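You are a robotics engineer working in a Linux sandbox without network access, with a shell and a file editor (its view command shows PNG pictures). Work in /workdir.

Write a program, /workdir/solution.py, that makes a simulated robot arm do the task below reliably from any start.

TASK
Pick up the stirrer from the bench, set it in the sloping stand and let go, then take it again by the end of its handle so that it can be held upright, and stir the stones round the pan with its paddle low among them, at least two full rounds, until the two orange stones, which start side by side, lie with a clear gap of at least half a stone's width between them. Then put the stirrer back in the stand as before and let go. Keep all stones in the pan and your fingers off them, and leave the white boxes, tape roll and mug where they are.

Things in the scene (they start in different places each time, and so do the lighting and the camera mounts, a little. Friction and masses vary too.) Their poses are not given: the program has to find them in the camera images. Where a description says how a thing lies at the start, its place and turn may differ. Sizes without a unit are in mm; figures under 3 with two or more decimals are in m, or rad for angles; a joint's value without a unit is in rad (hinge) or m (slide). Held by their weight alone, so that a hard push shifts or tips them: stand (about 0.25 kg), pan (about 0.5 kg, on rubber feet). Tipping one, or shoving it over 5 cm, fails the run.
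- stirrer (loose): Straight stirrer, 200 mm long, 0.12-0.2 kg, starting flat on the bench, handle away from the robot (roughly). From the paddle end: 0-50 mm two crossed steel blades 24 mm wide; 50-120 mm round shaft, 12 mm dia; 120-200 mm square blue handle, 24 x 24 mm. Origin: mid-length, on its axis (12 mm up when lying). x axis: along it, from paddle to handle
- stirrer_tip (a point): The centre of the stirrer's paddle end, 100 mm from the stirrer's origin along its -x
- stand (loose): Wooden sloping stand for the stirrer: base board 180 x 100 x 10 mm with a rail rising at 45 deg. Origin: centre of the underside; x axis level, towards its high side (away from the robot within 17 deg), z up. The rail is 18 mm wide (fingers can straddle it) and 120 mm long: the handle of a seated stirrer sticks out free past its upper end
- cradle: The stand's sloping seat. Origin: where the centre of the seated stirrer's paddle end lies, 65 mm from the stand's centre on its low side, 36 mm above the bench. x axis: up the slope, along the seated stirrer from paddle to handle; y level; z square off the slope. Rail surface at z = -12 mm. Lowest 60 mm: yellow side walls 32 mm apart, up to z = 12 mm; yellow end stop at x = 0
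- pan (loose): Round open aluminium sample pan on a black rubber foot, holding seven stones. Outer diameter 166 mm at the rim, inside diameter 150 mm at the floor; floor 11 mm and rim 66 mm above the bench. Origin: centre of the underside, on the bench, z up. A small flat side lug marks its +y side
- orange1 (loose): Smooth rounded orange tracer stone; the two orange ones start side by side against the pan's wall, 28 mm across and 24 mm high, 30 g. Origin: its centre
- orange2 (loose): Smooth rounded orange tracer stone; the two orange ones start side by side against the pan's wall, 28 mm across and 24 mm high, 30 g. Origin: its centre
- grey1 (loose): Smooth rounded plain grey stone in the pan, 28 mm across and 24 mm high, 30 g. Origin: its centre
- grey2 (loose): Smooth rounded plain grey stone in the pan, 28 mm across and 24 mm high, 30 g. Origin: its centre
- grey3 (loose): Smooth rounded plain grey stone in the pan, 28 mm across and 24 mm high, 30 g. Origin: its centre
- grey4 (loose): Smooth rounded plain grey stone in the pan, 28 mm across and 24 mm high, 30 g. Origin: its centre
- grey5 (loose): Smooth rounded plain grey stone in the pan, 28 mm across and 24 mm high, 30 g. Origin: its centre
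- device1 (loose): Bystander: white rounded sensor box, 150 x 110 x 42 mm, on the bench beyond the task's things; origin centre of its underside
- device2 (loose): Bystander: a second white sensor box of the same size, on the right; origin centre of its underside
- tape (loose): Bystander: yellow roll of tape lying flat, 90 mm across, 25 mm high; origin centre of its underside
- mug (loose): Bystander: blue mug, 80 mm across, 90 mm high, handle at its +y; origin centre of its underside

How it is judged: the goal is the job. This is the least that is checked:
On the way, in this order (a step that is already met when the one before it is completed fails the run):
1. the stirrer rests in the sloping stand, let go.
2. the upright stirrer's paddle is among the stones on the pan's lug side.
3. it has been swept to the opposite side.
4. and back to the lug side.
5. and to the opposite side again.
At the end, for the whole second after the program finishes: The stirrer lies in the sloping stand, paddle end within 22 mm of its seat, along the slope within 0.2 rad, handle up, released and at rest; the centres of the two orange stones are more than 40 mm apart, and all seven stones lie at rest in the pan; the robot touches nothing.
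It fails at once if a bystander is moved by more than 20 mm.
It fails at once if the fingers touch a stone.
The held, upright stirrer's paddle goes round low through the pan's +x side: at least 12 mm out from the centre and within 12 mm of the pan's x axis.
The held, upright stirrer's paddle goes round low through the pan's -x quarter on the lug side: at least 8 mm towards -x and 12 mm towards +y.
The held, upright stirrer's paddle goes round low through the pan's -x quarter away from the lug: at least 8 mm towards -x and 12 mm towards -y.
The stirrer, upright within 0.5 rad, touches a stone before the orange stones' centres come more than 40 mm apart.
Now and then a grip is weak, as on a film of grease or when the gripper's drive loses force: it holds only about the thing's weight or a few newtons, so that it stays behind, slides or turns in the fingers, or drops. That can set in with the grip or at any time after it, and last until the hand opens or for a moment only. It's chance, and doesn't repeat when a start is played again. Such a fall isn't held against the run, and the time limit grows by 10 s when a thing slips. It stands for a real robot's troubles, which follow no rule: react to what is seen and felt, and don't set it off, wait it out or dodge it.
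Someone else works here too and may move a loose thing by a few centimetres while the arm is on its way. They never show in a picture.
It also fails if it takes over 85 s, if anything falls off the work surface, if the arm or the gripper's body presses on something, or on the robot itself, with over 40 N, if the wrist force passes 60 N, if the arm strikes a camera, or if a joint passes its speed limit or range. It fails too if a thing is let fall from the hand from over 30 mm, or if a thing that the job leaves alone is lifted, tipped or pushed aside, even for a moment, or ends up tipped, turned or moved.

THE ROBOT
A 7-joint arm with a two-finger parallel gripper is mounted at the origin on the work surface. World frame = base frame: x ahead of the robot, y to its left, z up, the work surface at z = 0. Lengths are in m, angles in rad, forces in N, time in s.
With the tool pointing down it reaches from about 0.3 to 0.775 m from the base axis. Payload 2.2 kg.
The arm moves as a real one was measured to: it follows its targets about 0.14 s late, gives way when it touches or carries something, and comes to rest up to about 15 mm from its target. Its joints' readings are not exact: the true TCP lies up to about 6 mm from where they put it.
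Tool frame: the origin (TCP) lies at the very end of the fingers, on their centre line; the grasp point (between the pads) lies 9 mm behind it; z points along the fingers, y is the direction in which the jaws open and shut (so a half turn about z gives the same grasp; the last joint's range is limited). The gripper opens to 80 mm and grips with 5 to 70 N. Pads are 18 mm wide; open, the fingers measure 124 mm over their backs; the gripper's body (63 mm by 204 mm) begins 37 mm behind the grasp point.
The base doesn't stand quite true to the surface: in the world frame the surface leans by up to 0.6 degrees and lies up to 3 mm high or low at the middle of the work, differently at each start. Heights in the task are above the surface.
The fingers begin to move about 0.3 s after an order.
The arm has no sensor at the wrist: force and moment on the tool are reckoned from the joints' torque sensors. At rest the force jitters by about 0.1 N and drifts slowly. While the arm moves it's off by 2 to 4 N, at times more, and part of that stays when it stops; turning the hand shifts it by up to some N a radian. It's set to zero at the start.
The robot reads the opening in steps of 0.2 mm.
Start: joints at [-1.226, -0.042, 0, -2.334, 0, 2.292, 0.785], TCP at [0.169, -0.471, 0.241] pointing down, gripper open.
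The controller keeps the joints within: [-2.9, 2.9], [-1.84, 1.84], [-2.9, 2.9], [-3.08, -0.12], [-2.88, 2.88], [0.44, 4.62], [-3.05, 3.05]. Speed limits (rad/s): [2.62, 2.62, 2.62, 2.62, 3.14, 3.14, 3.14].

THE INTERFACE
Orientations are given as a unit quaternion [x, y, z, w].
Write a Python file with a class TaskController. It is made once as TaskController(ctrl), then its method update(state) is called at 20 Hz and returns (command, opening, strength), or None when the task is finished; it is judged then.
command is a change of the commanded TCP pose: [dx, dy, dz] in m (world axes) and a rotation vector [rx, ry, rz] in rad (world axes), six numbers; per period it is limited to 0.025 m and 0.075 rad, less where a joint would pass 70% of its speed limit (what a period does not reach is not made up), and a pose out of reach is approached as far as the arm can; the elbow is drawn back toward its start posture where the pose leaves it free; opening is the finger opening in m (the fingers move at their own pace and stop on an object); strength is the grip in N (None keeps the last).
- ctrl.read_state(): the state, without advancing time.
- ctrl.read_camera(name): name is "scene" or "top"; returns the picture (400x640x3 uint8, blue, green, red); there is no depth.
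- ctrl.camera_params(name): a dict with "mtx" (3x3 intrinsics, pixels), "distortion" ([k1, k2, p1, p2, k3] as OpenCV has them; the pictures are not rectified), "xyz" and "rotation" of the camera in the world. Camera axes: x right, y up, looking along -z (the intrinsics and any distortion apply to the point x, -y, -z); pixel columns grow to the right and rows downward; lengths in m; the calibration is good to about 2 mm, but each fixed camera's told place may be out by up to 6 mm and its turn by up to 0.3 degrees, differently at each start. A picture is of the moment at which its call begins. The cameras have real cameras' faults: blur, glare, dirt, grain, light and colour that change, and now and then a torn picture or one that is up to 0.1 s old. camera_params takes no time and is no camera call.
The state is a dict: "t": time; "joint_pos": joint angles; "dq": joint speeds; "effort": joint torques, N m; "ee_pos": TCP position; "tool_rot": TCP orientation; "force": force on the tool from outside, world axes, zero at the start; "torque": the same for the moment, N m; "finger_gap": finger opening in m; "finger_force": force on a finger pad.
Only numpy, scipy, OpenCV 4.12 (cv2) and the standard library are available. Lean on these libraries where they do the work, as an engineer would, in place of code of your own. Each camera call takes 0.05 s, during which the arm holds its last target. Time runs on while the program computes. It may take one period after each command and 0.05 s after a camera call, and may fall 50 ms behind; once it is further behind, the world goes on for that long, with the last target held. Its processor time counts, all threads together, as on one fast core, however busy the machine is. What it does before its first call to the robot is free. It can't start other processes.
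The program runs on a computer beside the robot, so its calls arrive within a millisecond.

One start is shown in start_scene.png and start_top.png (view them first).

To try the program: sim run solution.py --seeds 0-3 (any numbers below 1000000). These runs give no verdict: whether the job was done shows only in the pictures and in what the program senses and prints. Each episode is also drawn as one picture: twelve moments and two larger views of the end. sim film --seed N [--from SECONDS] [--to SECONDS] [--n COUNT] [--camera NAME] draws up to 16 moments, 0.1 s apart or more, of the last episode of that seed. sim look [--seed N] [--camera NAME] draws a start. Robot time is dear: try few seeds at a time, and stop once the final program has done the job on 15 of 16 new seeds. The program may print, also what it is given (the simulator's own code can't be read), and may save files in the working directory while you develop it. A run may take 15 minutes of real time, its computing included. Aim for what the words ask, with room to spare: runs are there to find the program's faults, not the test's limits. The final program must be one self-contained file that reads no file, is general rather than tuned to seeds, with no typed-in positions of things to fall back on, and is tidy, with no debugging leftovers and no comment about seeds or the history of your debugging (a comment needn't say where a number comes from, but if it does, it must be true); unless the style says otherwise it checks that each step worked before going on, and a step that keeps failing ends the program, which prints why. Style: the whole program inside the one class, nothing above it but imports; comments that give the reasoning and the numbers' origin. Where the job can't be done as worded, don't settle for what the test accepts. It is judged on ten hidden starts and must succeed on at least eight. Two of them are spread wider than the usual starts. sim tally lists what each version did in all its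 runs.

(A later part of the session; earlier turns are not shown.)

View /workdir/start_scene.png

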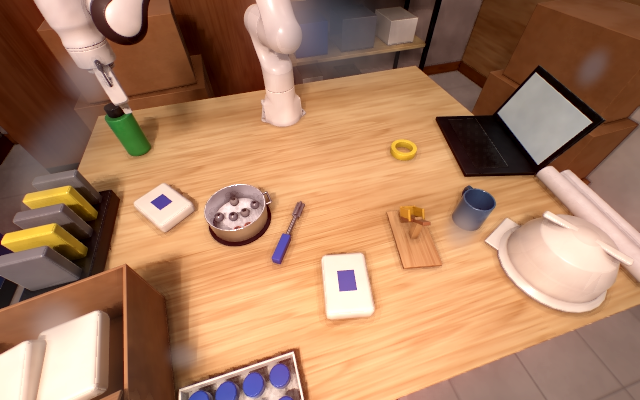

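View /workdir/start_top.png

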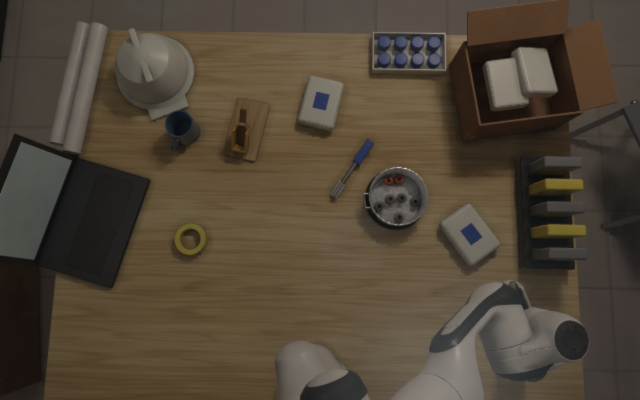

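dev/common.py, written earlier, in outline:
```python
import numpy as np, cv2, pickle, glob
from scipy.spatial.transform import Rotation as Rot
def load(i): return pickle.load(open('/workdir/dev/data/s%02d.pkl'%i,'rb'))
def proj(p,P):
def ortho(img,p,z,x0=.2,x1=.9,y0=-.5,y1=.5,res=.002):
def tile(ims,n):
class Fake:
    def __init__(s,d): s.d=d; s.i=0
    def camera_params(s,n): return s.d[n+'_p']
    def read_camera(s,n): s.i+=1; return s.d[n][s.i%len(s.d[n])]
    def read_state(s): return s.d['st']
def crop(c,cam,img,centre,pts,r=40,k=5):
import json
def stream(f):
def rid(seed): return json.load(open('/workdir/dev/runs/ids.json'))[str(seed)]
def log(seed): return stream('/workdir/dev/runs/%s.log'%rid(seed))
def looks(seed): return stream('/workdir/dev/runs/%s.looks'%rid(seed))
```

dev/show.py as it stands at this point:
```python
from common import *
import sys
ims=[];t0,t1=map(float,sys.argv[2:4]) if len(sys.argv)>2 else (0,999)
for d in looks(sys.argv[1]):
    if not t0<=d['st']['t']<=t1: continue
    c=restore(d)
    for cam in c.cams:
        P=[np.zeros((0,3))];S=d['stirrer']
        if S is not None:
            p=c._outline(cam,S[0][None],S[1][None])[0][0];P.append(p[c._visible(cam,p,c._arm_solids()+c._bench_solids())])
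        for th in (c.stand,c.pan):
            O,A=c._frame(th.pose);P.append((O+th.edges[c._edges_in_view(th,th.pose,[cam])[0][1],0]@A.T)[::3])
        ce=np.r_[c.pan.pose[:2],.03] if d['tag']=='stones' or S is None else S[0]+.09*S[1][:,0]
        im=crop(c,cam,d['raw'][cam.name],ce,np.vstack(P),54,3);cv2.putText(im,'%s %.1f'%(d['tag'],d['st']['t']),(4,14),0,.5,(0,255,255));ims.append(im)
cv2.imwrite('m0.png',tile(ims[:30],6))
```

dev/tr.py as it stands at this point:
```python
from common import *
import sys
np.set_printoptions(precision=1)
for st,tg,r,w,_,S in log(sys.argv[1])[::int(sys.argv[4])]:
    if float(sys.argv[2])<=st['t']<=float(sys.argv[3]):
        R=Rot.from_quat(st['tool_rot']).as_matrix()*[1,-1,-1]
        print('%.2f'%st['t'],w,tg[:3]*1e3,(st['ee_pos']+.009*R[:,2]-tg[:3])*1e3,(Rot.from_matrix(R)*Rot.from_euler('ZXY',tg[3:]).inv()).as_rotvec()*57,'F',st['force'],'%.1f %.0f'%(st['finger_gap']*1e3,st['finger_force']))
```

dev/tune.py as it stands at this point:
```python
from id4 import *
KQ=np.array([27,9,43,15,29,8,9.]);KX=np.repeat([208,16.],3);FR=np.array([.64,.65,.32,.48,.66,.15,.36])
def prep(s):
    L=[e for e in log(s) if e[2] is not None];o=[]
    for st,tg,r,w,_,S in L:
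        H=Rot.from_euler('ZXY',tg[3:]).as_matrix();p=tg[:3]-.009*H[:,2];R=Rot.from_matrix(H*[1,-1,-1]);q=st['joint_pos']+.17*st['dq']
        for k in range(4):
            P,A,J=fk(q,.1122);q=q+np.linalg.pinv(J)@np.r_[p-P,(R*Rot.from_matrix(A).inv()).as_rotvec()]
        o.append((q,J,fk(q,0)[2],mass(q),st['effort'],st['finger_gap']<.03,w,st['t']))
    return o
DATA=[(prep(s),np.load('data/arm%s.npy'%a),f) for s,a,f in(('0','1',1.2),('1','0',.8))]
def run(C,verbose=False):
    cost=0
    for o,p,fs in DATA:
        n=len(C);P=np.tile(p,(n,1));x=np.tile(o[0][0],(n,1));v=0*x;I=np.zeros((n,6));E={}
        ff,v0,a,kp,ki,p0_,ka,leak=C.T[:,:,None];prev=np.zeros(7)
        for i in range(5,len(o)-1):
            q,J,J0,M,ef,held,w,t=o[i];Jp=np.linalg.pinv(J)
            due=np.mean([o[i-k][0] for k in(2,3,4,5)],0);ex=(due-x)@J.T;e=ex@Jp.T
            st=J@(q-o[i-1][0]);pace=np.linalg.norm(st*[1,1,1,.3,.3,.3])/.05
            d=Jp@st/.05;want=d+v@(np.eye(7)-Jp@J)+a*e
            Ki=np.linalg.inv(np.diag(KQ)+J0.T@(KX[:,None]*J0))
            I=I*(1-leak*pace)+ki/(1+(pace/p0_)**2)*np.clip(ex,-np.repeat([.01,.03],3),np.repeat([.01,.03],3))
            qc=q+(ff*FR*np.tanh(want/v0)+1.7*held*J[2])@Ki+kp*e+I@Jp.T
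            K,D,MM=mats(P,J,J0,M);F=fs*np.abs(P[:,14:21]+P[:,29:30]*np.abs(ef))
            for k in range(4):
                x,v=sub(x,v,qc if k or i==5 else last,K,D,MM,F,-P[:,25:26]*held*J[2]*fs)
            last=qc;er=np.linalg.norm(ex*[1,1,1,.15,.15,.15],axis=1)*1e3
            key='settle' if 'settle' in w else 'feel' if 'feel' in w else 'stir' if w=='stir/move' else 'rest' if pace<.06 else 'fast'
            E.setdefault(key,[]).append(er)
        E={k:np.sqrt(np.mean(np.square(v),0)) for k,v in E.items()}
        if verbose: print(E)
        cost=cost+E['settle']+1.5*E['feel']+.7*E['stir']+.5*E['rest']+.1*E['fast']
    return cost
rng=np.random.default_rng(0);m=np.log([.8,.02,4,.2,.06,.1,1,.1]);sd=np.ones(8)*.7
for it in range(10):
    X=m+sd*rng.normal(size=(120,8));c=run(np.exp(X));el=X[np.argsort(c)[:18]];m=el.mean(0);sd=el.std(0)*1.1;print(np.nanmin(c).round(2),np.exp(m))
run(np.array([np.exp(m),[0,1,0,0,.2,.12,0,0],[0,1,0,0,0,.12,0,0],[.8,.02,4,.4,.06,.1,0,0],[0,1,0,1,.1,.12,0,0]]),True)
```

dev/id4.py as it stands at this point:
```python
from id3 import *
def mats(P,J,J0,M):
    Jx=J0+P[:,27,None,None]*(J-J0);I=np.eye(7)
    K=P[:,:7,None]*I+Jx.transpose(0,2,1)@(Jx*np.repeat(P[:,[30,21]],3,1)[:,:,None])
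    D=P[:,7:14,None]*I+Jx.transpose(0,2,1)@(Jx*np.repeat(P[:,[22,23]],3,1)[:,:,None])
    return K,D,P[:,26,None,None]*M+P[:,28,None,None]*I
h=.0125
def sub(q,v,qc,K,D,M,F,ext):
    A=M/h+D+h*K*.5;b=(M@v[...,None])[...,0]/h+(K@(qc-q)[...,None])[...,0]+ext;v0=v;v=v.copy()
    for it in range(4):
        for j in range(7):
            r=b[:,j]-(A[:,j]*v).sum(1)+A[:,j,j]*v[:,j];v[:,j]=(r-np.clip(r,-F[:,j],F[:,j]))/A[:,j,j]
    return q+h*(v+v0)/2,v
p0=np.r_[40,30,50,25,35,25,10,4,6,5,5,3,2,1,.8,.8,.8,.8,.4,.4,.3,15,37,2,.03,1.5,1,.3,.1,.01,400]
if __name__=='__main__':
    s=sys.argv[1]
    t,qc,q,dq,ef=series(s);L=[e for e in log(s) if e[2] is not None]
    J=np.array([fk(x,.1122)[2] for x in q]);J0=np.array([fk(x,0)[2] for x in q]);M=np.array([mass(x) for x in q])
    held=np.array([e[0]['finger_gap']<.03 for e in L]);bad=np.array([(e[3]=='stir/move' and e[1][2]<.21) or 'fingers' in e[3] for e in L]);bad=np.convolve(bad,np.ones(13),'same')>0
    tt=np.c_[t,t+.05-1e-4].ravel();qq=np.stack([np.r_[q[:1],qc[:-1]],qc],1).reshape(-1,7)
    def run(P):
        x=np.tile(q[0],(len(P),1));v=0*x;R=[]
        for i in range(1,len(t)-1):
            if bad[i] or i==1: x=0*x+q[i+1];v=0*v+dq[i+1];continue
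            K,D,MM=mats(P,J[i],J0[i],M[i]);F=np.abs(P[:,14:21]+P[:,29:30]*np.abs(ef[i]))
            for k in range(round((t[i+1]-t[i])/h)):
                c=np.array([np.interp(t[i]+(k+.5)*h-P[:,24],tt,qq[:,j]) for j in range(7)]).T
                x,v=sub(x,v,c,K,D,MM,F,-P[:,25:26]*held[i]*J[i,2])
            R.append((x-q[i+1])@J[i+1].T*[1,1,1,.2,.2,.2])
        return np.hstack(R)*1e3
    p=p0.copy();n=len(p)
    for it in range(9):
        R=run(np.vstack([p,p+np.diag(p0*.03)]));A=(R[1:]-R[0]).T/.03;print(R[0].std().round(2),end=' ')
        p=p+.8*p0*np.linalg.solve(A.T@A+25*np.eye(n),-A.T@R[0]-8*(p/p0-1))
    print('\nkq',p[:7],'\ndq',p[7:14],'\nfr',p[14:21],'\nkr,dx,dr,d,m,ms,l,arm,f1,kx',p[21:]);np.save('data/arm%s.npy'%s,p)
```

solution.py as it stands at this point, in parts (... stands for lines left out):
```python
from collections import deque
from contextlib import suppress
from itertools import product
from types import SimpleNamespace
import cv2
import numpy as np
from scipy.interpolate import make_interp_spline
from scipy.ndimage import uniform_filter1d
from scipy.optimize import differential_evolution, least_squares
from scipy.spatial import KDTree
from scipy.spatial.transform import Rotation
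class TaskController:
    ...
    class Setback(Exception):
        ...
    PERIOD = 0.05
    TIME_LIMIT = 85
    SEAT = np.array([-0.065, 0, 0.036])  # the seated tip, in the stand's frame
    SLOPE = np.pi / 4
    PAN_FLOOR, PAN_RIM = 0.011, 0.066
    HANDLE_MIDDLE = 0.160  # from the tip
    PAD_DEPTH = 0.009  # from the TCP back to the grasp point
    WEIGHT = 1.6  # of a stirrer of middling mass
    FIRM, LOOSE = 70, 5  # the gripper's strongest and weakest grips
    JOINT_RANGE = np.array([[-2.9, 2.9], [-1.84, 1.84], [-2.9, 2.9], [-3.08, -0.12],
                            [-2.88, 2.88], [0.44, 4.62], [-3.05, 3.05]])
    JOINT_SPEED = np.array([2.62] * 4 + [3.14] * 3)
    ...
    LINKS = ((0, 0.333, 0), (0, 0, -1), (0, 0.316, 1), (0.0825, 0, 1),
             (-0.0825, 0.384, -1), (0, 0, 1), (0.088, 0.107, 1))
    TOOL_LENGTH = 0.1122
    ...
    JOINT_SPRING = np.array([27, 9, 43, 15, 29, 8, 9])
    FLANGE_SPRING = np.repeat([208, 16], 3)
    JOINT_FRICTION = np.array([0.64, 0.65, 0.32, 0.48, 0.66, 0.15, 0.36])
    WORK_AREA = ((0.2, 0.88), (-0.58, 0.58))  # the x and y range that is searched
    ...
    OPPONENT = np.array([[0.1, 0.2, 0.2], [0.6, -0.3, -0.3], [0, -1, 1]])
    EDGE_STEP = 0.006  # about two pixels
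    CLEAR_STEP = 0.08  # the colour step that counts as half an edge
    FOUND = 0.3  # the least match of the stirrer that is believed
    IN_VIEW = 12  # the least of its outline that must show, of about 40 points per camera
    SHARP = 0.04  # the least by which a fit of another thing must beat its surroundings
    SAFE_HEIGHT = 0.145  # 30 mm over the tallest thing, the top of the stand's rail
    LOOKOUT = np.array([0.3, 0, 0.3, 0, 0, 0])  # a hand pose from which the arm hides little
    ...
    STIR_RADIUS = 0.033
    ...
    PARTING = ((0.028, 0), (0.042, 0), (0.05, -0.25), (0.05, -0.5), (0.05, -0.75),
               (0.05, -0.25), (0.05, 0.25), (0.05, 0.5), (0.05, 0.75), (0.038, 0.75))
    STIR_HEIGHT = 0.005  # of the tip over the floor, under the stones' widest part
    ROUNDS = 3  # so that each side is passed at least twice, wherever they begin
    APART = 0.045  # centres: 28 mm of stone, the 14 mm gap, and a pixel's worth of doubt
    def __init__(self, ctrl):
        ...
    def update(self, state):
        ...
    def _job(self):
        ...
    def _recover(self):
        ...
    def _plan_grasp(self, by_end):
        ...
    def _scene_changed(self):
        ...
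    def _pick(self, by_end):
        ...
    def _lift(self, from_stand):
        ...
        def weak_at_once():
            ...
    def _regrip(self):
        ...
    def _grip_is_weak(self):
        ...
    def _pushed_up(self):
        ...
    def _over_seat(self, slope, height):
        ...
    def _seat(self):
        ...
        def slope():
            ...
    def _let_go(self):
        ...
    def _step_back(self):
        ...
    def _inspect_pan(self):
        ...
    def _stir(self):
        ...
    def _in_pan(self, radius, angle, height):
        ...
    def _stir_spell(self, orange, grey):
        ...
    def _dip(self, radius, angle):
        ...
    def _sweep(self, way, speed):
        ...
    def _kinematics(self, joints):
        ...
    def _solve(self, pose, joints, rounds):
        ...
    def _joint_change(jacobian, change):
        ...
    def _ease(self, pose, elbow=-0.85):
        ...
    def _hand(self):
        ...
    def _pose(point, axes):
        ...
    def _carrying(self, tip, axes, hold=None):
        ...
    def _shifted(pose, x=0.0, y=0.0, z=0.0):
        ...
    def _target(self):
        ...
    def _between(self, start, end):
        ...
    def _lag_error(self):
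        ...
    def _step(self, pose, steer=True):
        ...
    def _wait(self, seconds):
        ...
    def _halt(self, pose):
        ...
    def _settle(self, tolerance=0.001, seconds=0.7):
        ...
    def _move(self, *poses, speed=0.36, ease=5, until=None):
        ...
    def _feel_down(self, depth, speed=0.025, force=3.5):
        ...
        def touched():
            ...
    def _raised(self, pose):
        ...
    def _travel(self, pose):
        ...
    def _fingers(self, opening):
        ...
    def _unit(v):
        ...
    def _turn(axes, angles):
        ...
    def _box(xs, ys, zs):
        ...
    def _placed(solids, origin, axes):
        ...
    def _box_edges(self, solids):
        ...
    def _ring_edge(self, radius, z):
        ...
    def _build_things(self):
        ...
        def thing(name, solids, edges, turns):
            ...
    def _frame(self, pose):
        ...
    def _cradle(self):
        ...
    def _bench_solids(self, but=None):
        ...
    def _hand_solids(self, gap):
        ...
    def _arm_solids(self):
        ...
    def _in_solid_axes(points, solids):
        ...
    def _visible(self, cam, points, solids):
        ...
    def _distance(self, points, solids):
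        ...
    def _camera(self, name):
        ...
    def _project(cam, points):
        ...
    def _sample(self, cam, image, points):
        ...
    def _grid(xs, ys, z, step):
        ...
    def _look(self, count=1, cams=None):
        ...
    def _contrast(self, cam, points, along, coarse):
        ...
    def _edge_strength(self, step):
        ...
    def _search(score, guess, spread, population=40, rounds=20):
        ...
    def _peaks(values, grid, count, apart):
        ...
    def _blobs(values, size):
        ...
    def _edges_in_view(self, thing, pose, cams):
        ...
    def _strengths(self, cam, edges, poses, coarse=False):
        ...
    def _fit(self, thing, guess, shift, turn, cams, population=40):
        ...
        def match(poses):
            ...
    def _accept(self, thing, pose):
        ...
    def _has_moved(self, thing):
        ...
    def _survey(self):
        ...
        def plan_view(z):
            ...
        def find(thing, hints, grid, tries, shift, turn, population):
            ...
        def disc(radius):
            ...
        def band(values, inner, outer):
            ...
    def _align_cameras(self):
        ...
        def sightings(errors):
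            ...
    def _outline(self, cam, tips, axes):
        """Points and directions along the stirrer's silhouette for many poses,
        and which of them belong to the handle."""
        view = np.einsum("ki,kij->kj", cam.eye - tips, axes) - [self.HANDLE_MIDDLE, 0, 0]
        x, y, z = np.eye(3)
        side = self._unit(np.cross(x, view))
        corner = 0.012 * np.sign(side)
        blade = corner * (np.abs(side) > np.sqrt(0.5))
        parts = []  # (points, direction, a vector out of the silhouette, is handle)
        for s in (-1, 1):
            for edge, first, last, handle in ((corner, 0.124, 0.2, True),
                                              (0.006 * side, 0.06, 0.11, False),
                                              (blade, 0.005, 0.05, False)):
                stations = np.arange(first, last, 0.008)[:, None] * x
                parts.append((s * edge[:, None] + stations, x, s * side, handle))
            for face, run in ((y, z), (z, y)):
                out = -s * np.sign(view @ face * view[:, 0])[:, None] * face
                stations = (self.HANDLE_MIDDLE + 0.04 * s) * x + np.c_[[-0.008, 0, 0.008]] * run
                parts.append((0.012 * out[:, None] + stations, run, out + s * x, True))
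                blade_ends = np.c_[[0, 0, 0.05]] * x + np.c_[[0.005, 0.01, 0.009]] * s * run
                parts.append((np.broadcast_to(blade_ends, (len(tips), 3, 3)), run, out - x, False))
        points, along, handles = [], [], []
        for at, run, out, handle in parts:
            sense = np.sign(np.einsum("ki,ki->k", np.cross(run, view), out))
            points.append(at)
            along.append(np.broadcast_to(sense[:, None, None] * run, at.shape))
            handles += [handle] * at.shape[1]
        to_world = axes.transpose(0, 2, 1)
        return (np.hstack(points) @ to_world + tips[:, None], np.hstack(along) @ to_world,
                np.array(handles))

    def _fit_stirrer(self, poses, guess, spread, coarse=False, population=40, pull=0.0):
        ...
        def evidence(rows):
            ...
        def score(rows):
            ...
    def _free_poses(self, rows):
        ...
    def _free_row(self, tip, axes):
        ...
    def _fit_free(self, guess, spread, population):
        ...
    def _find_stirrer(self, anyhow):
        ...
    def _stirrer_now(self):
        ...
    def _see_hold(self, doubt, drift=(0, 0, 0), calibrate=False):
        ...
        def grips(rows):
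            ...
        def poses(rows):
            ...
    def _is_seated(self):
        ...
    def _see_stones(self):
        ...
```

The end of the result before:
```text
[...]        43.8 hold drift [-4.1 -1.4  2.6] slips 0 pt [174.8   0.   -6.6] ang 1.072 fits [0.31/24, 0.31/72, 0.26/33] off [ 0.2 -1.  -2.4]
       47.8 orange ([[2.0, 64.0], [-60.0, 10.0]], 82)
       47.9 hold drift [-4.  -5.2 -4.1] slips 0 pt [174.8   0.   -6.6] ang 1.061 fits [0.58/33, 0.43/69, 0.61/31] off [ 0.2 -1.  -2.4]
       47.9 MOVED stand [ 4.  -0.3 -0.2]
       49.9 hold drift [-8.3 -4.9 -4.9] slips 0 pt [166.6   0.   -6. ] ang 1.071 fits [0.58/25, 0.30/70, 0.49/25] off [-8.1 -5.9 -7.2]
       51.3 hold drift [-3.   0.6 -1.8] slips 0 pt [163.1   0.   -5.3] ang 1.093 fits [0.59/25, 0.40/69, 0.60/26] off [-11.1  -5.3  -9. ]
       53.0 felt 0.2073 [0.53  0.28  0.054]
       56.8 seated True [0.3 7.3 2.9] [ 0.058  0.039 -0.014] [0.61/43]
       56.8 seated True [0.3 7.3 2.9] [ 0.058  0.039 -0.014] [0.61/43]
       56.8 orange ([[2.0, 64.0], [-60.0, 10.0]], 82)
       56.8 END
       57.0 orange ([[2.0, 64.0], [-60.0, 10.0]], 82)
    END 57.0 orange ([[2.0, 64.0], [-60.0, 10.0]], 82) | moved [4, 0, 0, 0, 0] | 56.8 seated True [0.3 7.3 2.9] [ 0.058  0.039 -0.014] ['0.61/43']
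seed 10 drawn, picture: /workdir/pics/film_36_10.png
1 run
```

```bash
cd /workdir/dev; for s in 7 8 9 10; do cp runs/$(python3 -c "from common import *;print(rid($s))").looks keep/$s.looks; done; python3 show.py 10 33 57; cp m0.png a.png; python3 show.py 8 13 42;  python3 -c "
from common import *
cv2.imwrite('m0.png',np.vstack([cv2.imread(f) for f in('a.png','m0.png')])[:2290])"; python3 tr.py 10 32.5 35 3; python3 tr.py 10 43.5 57 4
```

View /workdir/dev/m0.png

```text
32.52 stir/stir_spell/sweep/move [ 539.4 -276.5  197.2] [-14.1  15.5   2.7] [ 0.1 -0.   0. ] F [-0.8 -1.  -1.1] 23.8 69
32.67 stir/stir_spell/sweep/move [ 553.2 -281.6  197.2] [-18.3   8.2   1.4] [ 0.1  0.1 -0. ] F [-1.3 -1.1 -0.8] 23.8 69
32.82 stir/stir_spell/sweep/move [ 567.9 -280.   197.2] [-18.9   1.2   0. ] [-0.   0.1  0. ] F [-0.8 -1.6 -1.1] 23.8 69
32.97 stir/stir_spell/sweep/settle [ 567.9 -280.   197.2] [-3.5  0.7  1.3] [-0.  -0.2  0.1] F [-0.4 -1.6  0.7] 34.6 0
33.38 stir/stir_spell/sweep/move [ 567.9 -280.1  196.6] [ 0.8 -0.   1.4] [-0.   0.2 -0.2] F [-0.9 -2.   0.3] 23.5 16
33.52 stir/stir_spell/sweep/move [ 567.5 -280.8  192.3] [1.1 1.1 5.7] [-0.1  0.3 -0. ] F [-0.5 -1.8  1.4] 22.0 70
33.67 stir/stir_spell/sweep/regrip/regrip/wait [ 567.5 -280.8  192.3] [0.8 0.2 5.7] [-0.   0.1 -0. ] F [ 0.  -1.3  2.1] 22.0 70
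33.83 stir/stir_spell/sweep/regrip/regrip/fingers/wait [ 567.5 -280.8  192.3] [1.1 0.8 5.8] [0. 0. 0.] F [ 0.1 -2.1 -0.3] 22.0 70
33.98 stir/stir_spell/sweep/regrip/regrip/fingers/wait [ 567.5 -280.8  192.3] [1.2 1.1 5.9] [0.1 0.  0. ] F [ 0.3 -2.4 -0. ] 28.3 0
34.12 stir/stir_spell/sweep/regrip/regrip/fingers/wait [ 567.5 -280.8  192.3] [1.1 0.8 6. ] [ 0.2 -0.  -0. ] F [ 0.3 -2.3  0.2] 30.5 0
34.27 stir/stir_spell/sweep/regrip/regrip/fingers/wait [ 567.5 -280.8  192.3] [1.1 0.7 6.1] [ 0.3 -0.1 -0.1] F [ 0.5 -2.5 -0. ] 22.7 70
34.42 stir/stir_spell/sweep/move [ 567.5 -280.8  197.2] [1.  0.5 1. ] [ 0.3 -0.1 -0.1] F [ 0.6 -2.5  2.6] 22.9 41
34.58 stir/stir_spell/sweep/move [ 567.2 -275.8  197.2] [ 1.6 -4.5  1. ] [ 0.1 -0.2 -0. ] F [ 0.5 -2.8  1.7] 23.1 40
34.73 stir/stir_spell/sweep/move [ 566.  -260.9  197.2] [  4.  -15.7   0.9] [ 0.2 -0.3 -0.1] F [ 0.7 -4.4  0.6] 22.9 40
34.88 stir/stir_spell/sweep/move [ 564.9 -245.9  197.2] [  5.3 -18.9   0.7] [ 0.2 -0.3 -0. ] F [ 1.4 -3.8  1. ] 22.5 70
43.64 stir/stir_spell/sweep/settle [ 573.3 -214.8  190.5] [ 2.6 -2.3 -0.4] [-0.2  0.1  0.2] F [ 2.2 -3.   2.7] 21.6 70
44.12 stir/stir_spell/move [ 573.8 -218.2  191.1] [-2.   3.5  0.3] [-0.2  0.1  0.1] F [ 3.5 -3.   3.6] 21.6 70
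44.32 stir/stir_spell/move [ 574.1 -220.4  204.8] [ -1.9   3.  -12.8] [-0.1  0.3 -0. ] F [ 1.7 -1.5  1. ] 21.6 70
44.52 stir/travel/move [ 574.1 -220.4  215.6] [ -1.2   0.5 -17.4] [0.2 0.5 0.2] F [ 1.  -2.2 -3.6] 21.6 70
44.72 stir/travel/move [ 574.1 -220.4  240. ] [ -0.6   0.9 -27. ] [0.3 0.3 0.2] F [ 1.3 -1.4 -3.1] 21.8 70
44.92 stir/travel/move [ 573.5 -213.   297.4] [ -0.5  -7.2 -60.7] [0.4 0.7 0.9] F [ 0.3 -1.6 -4.3] 21.8 70
45.12 stir/travel/move [ 569.7 -165.2  321.4] [  5.1 -46.4 -27.7] [0.2 0.2 3.7] F [ 2.1 -3.  -2.6] 21.8 70
45.32 stir/travel/move [564.  -94.1 322.1] [  9.2 -63.7   3.4] [0.6 0.  5.8] F [ 2.  -4.   1.2] 21.8 70
45.52 stir/travel/move [559.  -30.5 322.1] [  6.9 -49.2  -9.2] [0.4 0.7 5.5] F [ 0.4 -1.7 -2.6] 21.8 70
45.72 stir/travel/move [554.8  21.7 322.1] [  3.  -43.1  -3.9] [0.4 0.6 4.5] F [ 0.6 -2.3 -2.3] 21.8 70
45.92 stir/travel/move [551.1  68.6 322.1] [  0.8 -40.2  -3.2] [0.  0.6 3.8] F [ 0.1 -2.9 -2.3] 21.8 70
46.12 stir/travel/move [547.5 114.  322.1] [  0.9 -38.9  -5.9] [0.2 0.9 3.8] F [ 0.5 -2.9 -1.9] 21.8 70
46.32 stir/travel/move [543.8 159.8 322.1] [ -0.6 -38.2  -5.5] [0.1 0.5 3.9] F [ 0.5 -2.7 -1. ] 21.8 70
46.52 stir/travel/move [540.1 207.3 322.1] [ -2.5 -42.   -5.1] [-0.3  0.5  3.9] F [ 0.6 -3.  -2. ] 21.8 70
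46.72 stir/travel/move [536.1 257.4 322.1] [ -2.3 -45.6  -5. ] [-0.4  0.3  4. ] F [ 0.7 -3.1 -1.6] 21.8 70
46.92 stir/travel/move [534.5 277.5 322.1] [ -5.6 -16.9  -3.4] [-0.1  0.2  1.8] F [ 0.1 -1.1 -1.2] 21.8 70
47.12 stir/settle [534.4 278.  322.1] [-3.4  2.9 -4.3] [0.4 0.6 0.4] F [-0.  -0.5 -2.4] 21.8 70
47.32 stir/settle [534.4 278.  322.1] [ 0.5 -2.7 -5.6] [ 0.2  0.7 -0.1] F [-0.  -1.  -1.8] 21.8 70
47.52 stir/settle [534.4 278.  322.1] [-2.   2.1 -5. ] [0.1 0.5 0.3] F [-0.2 -1.  -1.8] 21.8 70
47.72 seat/move [534.7 277.9 321.8] [-0.7 -0.9 -2.8] [-0.   0.2 -0.1] F [-0.5 -1.  -1.1] 21.8 70
48.38 seat/move [543.1 275.7 311.4] [-9.2  1.   6.7] [-0.6 -2.2 -0.2] F [-1.  -0.3 -0.7] 21.8 70
48.58 seat/move [565.4 269.9 283.7] [-26.6   3.4  26.5] [-1.8 -6.6 -0.1] F [-2.3 -1.2 -0.4] 21.8 70
48.78 seat/move [586.5 264.4 257.6] [-25.6   1.1  26.6] [-1.8 -6.3 -0.1] F [-0.5 -2.3 -0.6] 21.8 70
48.98 seat/move [593.2 262.7 249.3] [-5.6 -2.9  1.7] [-0.2 -1.8 -0.2] F [ 0.2 -1.7 -1.4] 21.8 70
49.18 seat/settle [593.3 262.7 249.2] [ 1.2 -0.7 -6.9] [ 0.4  0.3 -0.2] F [-0.3 -1.8 -1.4] 21.8 70
49.38 seat/settle [593.3 262.7 249.2] [-1.1  2.8  1.7] [ 0.3 -0.  -0.1] F [-0.5 -1.1 -1.3] 21.8 70
49.58 seat/settle [593.3 262.7 249.2] [-0.5 -1.5 -1.6] [ 0.1  0.3 -0.2] F [ 0.2 -1.4 -1.2] 21.8 70
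49.78 seat/move [593.4 262.9 249.1] [-1.1 -0.1 -3. ] [ 0.1  0.3 -0.1] F [ 0.5 -1.4 -0.9] 21.8 70
50.26 seat/move [595.4 266.4 248.1] [-2.4 -4.9 -1. ] [-0.2  0.1 -0.3] F [ 0.2 -0.9 -2.2] 21.8 70
50.46 seat/move [596.8 268.9 247.3] [-3.3 -3.1 -0.3] [ 0.1  0.2 -0.1] F [ 0.1 -1.3 -1.9] 21.8 70
50.66 seat/settle [596.8 268.9 247.3] [-1.9  0.6 -1.1] [ 0.1  0.1 -0.1] F [-0.  -0.6 -1.1] 21.8 70
50.86 seat/settle [596.8 268.9 247.3] [-0.8 -1.2 -1.5] [-0.   0.2 -0.1] F [-0.2 -1.  -1.2] 21.8 70
51.06 seat/settle [596.8 268.9 247.3] [-1.   0.1 -1.9] [ 0.   0.2 -0.1] F [-0.1 -1.4 -1.7] 21.8 70
51.52 seat/move [596.6 269.  246.7] [ 0.2 -0.9 -1.5] [-0.   0.1 -0.1] F [-0.5 -1.  -1.5] 21.8 70
51.73 seat/settle [595.2 269.6 242.5] [1.7 0.1 2.5] [ 0.  -0.2  0. ] F [-0.5 -1.4 -1.1] 21.8 70
51.92 seat/settle [595.2 269.6 242.5] [-0.   0.7  0.3] [ 0.   0.1 -0.1] F [-0.2 -1.4 -0.7] 21.8 70
52.12 seat/feel_down/feel_down/move [595.2 269.6 236.5] [ 0.2 -0.3  4.1] [ 0.1 -0.1 -0.1] F [ 0.5 -1.5 -0. ] 21.8 70
52.33 seat/feel_down/feel_down/move [595.2 269.6 230.5] [0.1 0.4 5.9] [-0.  -0.1 -0. ] F [ 0.7 -2.1  0.3] 21.8 70
52.52 seat/feel_down/feel_down/move [595.2 269.6 224.5] [-0.   0.1  4. ] [ 0.1 -0.  -0.1] F [ 0.1 -2.3 -0.4] 21.8 70
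52.73 seat/feel_down/feel_down/move [595.2 269.6 218.5] [0.4 0.2 5.1] [ 0.1 -0.  -0.1] F [ 0.2 -1.7  0.6] 21.8 70
52.92 seat/feel_down/feel_down/move [595.2 269.6 212.5] [-0.2  0.2  5.1] [-0.  -0.1 -0. ] F [ 0.3 -1.1  0.1] 21.8 70
53.23 seat/move [596.4 269.3 216.1] [-0.1 -0.3  0.1] [-0.  -0.7 -0. ] F [ 1.1 -1.2  1.3] 21.8 70
53.42 seat/move [611.3 265.2 208.9] [-15.9   2.9   7.5] [-1.3 -5.4 -0.1] F [-0.2 -0.2 -0.2] 21.8 70
53.62 seat/move [632.5 259.3 192.6] [-28.8   3.9  19.4] [-2.8 -8.4 -0. ] F [-2.8  0.1 -0.5] 21.8 70
53.83 seat/move [647.5 255.2 177.2] [-18.8  -0.9  18.2] [-2.3 -6.7 -0.1] F [-0.3 -1.5 -0.2] 21.8 70
54.02 seat/settle [649.9 254.5 174.4] [-2.7 -3.5 -1.8] [-0.5 -1.4 -0.3] F [ 0.1 -2.  -0.4] 21.8 70
54.23 seat/settle [649.9 254.5 174.4] [ 1.3 -0.  -4. ] [-0.2 -0.  -0.2] F [-0.5 -2.1 -2.9] 21.8 70
54.42 seat/settle [649.9 254.5 174.4] [0.7 0.8 2.5] [-0.  -0.3 -0.1] F [-0.8 -0.9 -1.6] 21.8 70
54.62 seat/let_go/wait [649.9 254.5 174.4] [-0.2  0.5 -0.2] [-0.1 -0.  -0.1] F [-1.  -0.9 -1.2] 21.8 70
54.83 seat/let_go/wait [649.9 254.5 174.4] [-0.3  0.5 -0.6] [-0.1  0.  -0.1] F [-1.  -0.6 -0.7] 21.8 70
55.02 seat/let_go/wait [649.9 254.5 174.4] [-0.5  0.4 -0.9] [-0.1  0.  -0.1] F [-0.9 -0.9  0.4] 28.1 0
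55.23 seat/step_back/move [650.6 254.3 176.8] [-1.3  0.6 -3.3] [-0.1  0.  -0.1] F [-0.9 -0.9  0.5] 47.5 0
55.42 seat/step_back/move [657.  252.6 200.9] [ -6.9   1.4 -25.3] [-0.   0.7 -0.1] F [-1.5 -0.5 -2. ] 59.6 0
55.62 seat/step_back/move [651.8 254.  214.6] [  5.9  -0.3 -17.7] [ 2.   5.5 -0.2] F [-0.5 -1.5 -0.9] 60.0 0
55.83 seat/step_back/move [639.5 257.4 217.5] [22.8  0.5 -2.1] [ 3.1  7.9 -0.3] F [ 1.  -1.8  0.2] 60.0 0
56.02 seat/step_back/move [625.8 261.2 220.5] [22.5  4.8 -7.1] [ 2.8  8.6 -0.2] F [ 1.1 -1.5 -0.1] 60.0 0
56.23 seat/step_back/move [612.3 264.9 223.5] [16.6  1.  -5.2] [ 2.6  8.5 -0.2] F [ 0.8 -0.9 -0.9] 60.0 0
56.42 seat/step_back/move [604.5 267.  225.2] [ 9.3 -0.1 -2. ] [ 1.6  4.7 -0.3] F [ 1.4 -1.3 -0.5] 60.0 0
56.62 seat/step_back/wait [604.2 267.1 225.3] [-3.6  4.4 -6.2] [ 0.9  1.2 -0. ] F [-0.  -1.1 -0.9] 60.0 0
```

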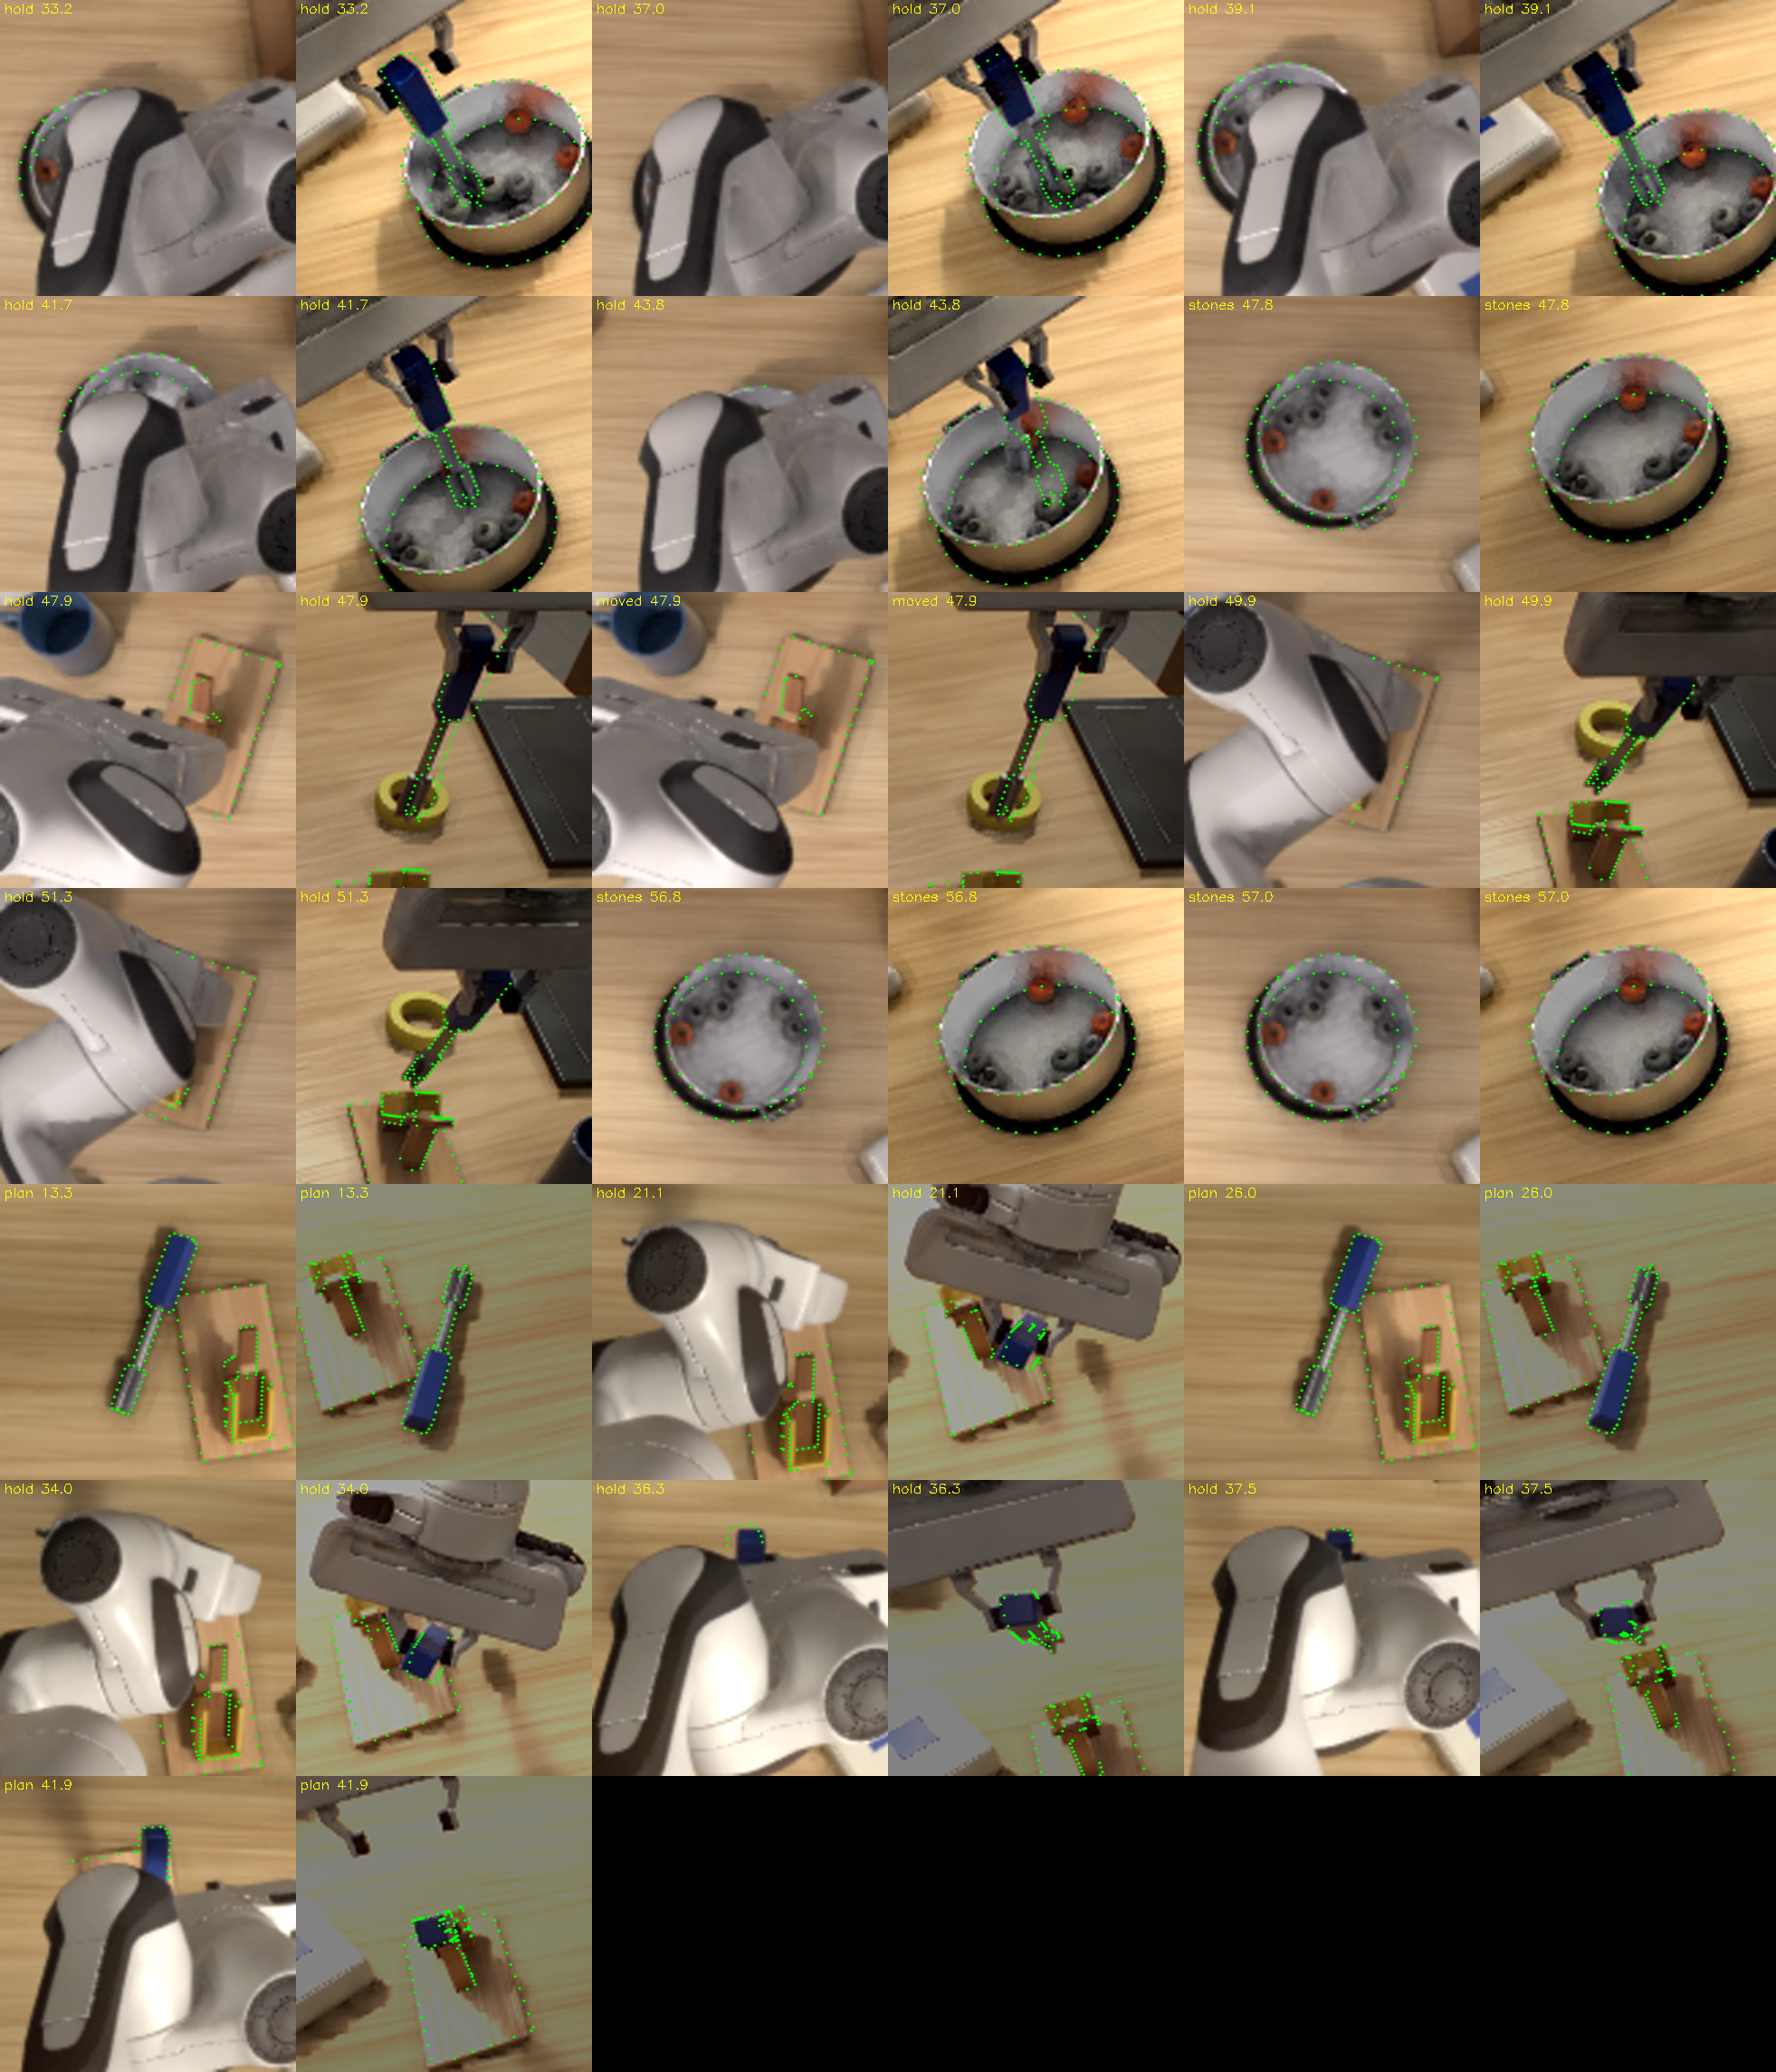

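```bash
cd /workdir/dev; export OMP_NUM_THREADS=1; sed -i "s/(e\[3\]=='stir\/move' and e\[1\]\[2\]<.21) or 'fingers' in e\[3\]/'sweep' in e[3] or 'halt' in e[3] or 'let_go' in e[3] or 'fingers' in e[3]/" id4.py; (python3 id4.py 5 > o5 & python3 id4.py 6 > o6; wait); cat o5 o6
python3 - <<'E'
s=open('tune.py').read()
s=s.replace("(('0','1',1.2),('1','0',.8))","(('5','5',1),('6','6',1))").replace("w=='stir/move'","'sweep' in w").replace("+kp*e+I@Jp.T","+kp*e+ka*(e-prev)+I@Jp.T;prev=e").replace("e=ex@Jp.T","e=np.clip(ex,-np.repeat([.012,.04],3),np.repeat([.012,.04],3))@Jp.T")
s=s.replace("qc if k or i==5","qc if k>=1 or i==5")
s=s[:s.index('run(np.array([np.exp(m)')]+"run(np.array([np.exp(m),[.9,.02,6,1,.05,.07,0,0],[.9,.02,6,1,.05,.07,1,0],[.9,.02,6,1,.05,.07,2,0],[.9,.02,3,1,.04,.07,2,0],[.9,.02,6,1,.03,.05,3,0]]),True)\n"
open('tune.py','w').write(s)
E
python3 tune.py | tail -4
cat > t4.py <<'E'
from common import *
import sys,types
from multiprocessing import Pool
J=[d for f in sorted(glob.glob('keep/[3-9].looks')) for d in stream(f) if d['tag']=='hold']
def one(w):
    m=types.ModuleType('solution');exec(open('../solution.py').read().replace('corner = 0.012 *','corner = %f *'%w),m.__dict__);sys.modules['solution']=m;o=[]
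    for d in J:
        c=restore(d);row=c._free_row(*d['stirrer']);r,mt,n=c._fit_stirrer(c._free_poses,row,[.01]*3+[0]*3,pull=1.5);o.append((mt,(r-row)[:3]@c._unit(c.scene.eye-row[:3])*1e3))
    return w,np.mean(o,0),np.std(o,0)
print(*Pool(4).map(one,[.0105,.011,.0115,.012]),sep='\n')
E
python3 t4.py 2>/dev/null
```

```text
2.32 1.47 1.41 1.4 1.4 1.4 1.4 1.4 1.4 
kq [32.769 15.881 46.127 21.453 31.897 21.773 11.1  ] 
dq [5.253 4.488 6.593 4.849 3.138 2.206 1.329] 
fr [1.042 0.435 0.403 0.495 0.78  0.203 0.417] 
kr,dx,dr,d,m,ms,l,arm,f1,kx [ 18.491  37.421   2.514   0.007   3.102   1.007   0.067   0.067   0.015 372.896]
2.01 1.4 1.32 1.3 1.29 1.29 1.29 1.29 1.29 
kq [40.568 12.153 66.698 17.372 33.013 17.283  9.134] 
dq [4.352 3.402 8.557 3.733 3.402 1.679 1.074] 
fr [1.011 0.478 0.719 0.508 0.849 0.226 0.382] 
kr,dx,dr,d,m,ms,l,arm,f1,kx [ 18.16   27.741   2.313   0.012   2.066   0.751   0.05    0.041   0.007 287.145]
6.84 [0.961 0.006 9.804 2.734 0.066 0.08  2.324 0.113]
6.76 [ 0.948  0.006 11.424  2.728  0.063  0.069  2.319  0.106]
{'fast': array([2.983, 5.533, 5.24 , 5.035, 5.045, 4.861]), 'rest': array([1.206, 2.235, 2.091, 2.034, 2.16 , 2.025]), 'settle': array([1.157, 2.348, 2.002, 1.859, 2.01 , 1.783]), 'feel': array([0.326, 0.74 , 0.654, 0.619, 0.695, 0.595]), 'stir': array([1.352, 2.489, 2.296, 2.163, 2.213, 2.038])}
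{'fast': array([2.854, 5.221, 4.959, 4.769, 4.81 , 4.611]), 'rest': array([1.084, 2.013, 1.905, 1.847, 2.005, 1.834]), 'settle': array([1.049, 2.203, 1.877, 1.71 , 1.916, 1.62 ]), 'feel': array([0.351, 0.791, 0.698, 0.669, 0.78 , 0.673]), 'stir': array([1.287, 2.216, 2.042, 1.924, 1.974, 1.83 ])}
(0.0105, array([ 0.605, -0.047]), array([0.072, 1.025]))
(0.011, array([ 0.607, -0.115]), array([0.073, 1.068]))
(0.0115, array([ 0.602, -0.226]), array([0.079, 1.092]))
(0.012, array([ 0.592, -0.34 ]), array([0.081, 1.129]))
```

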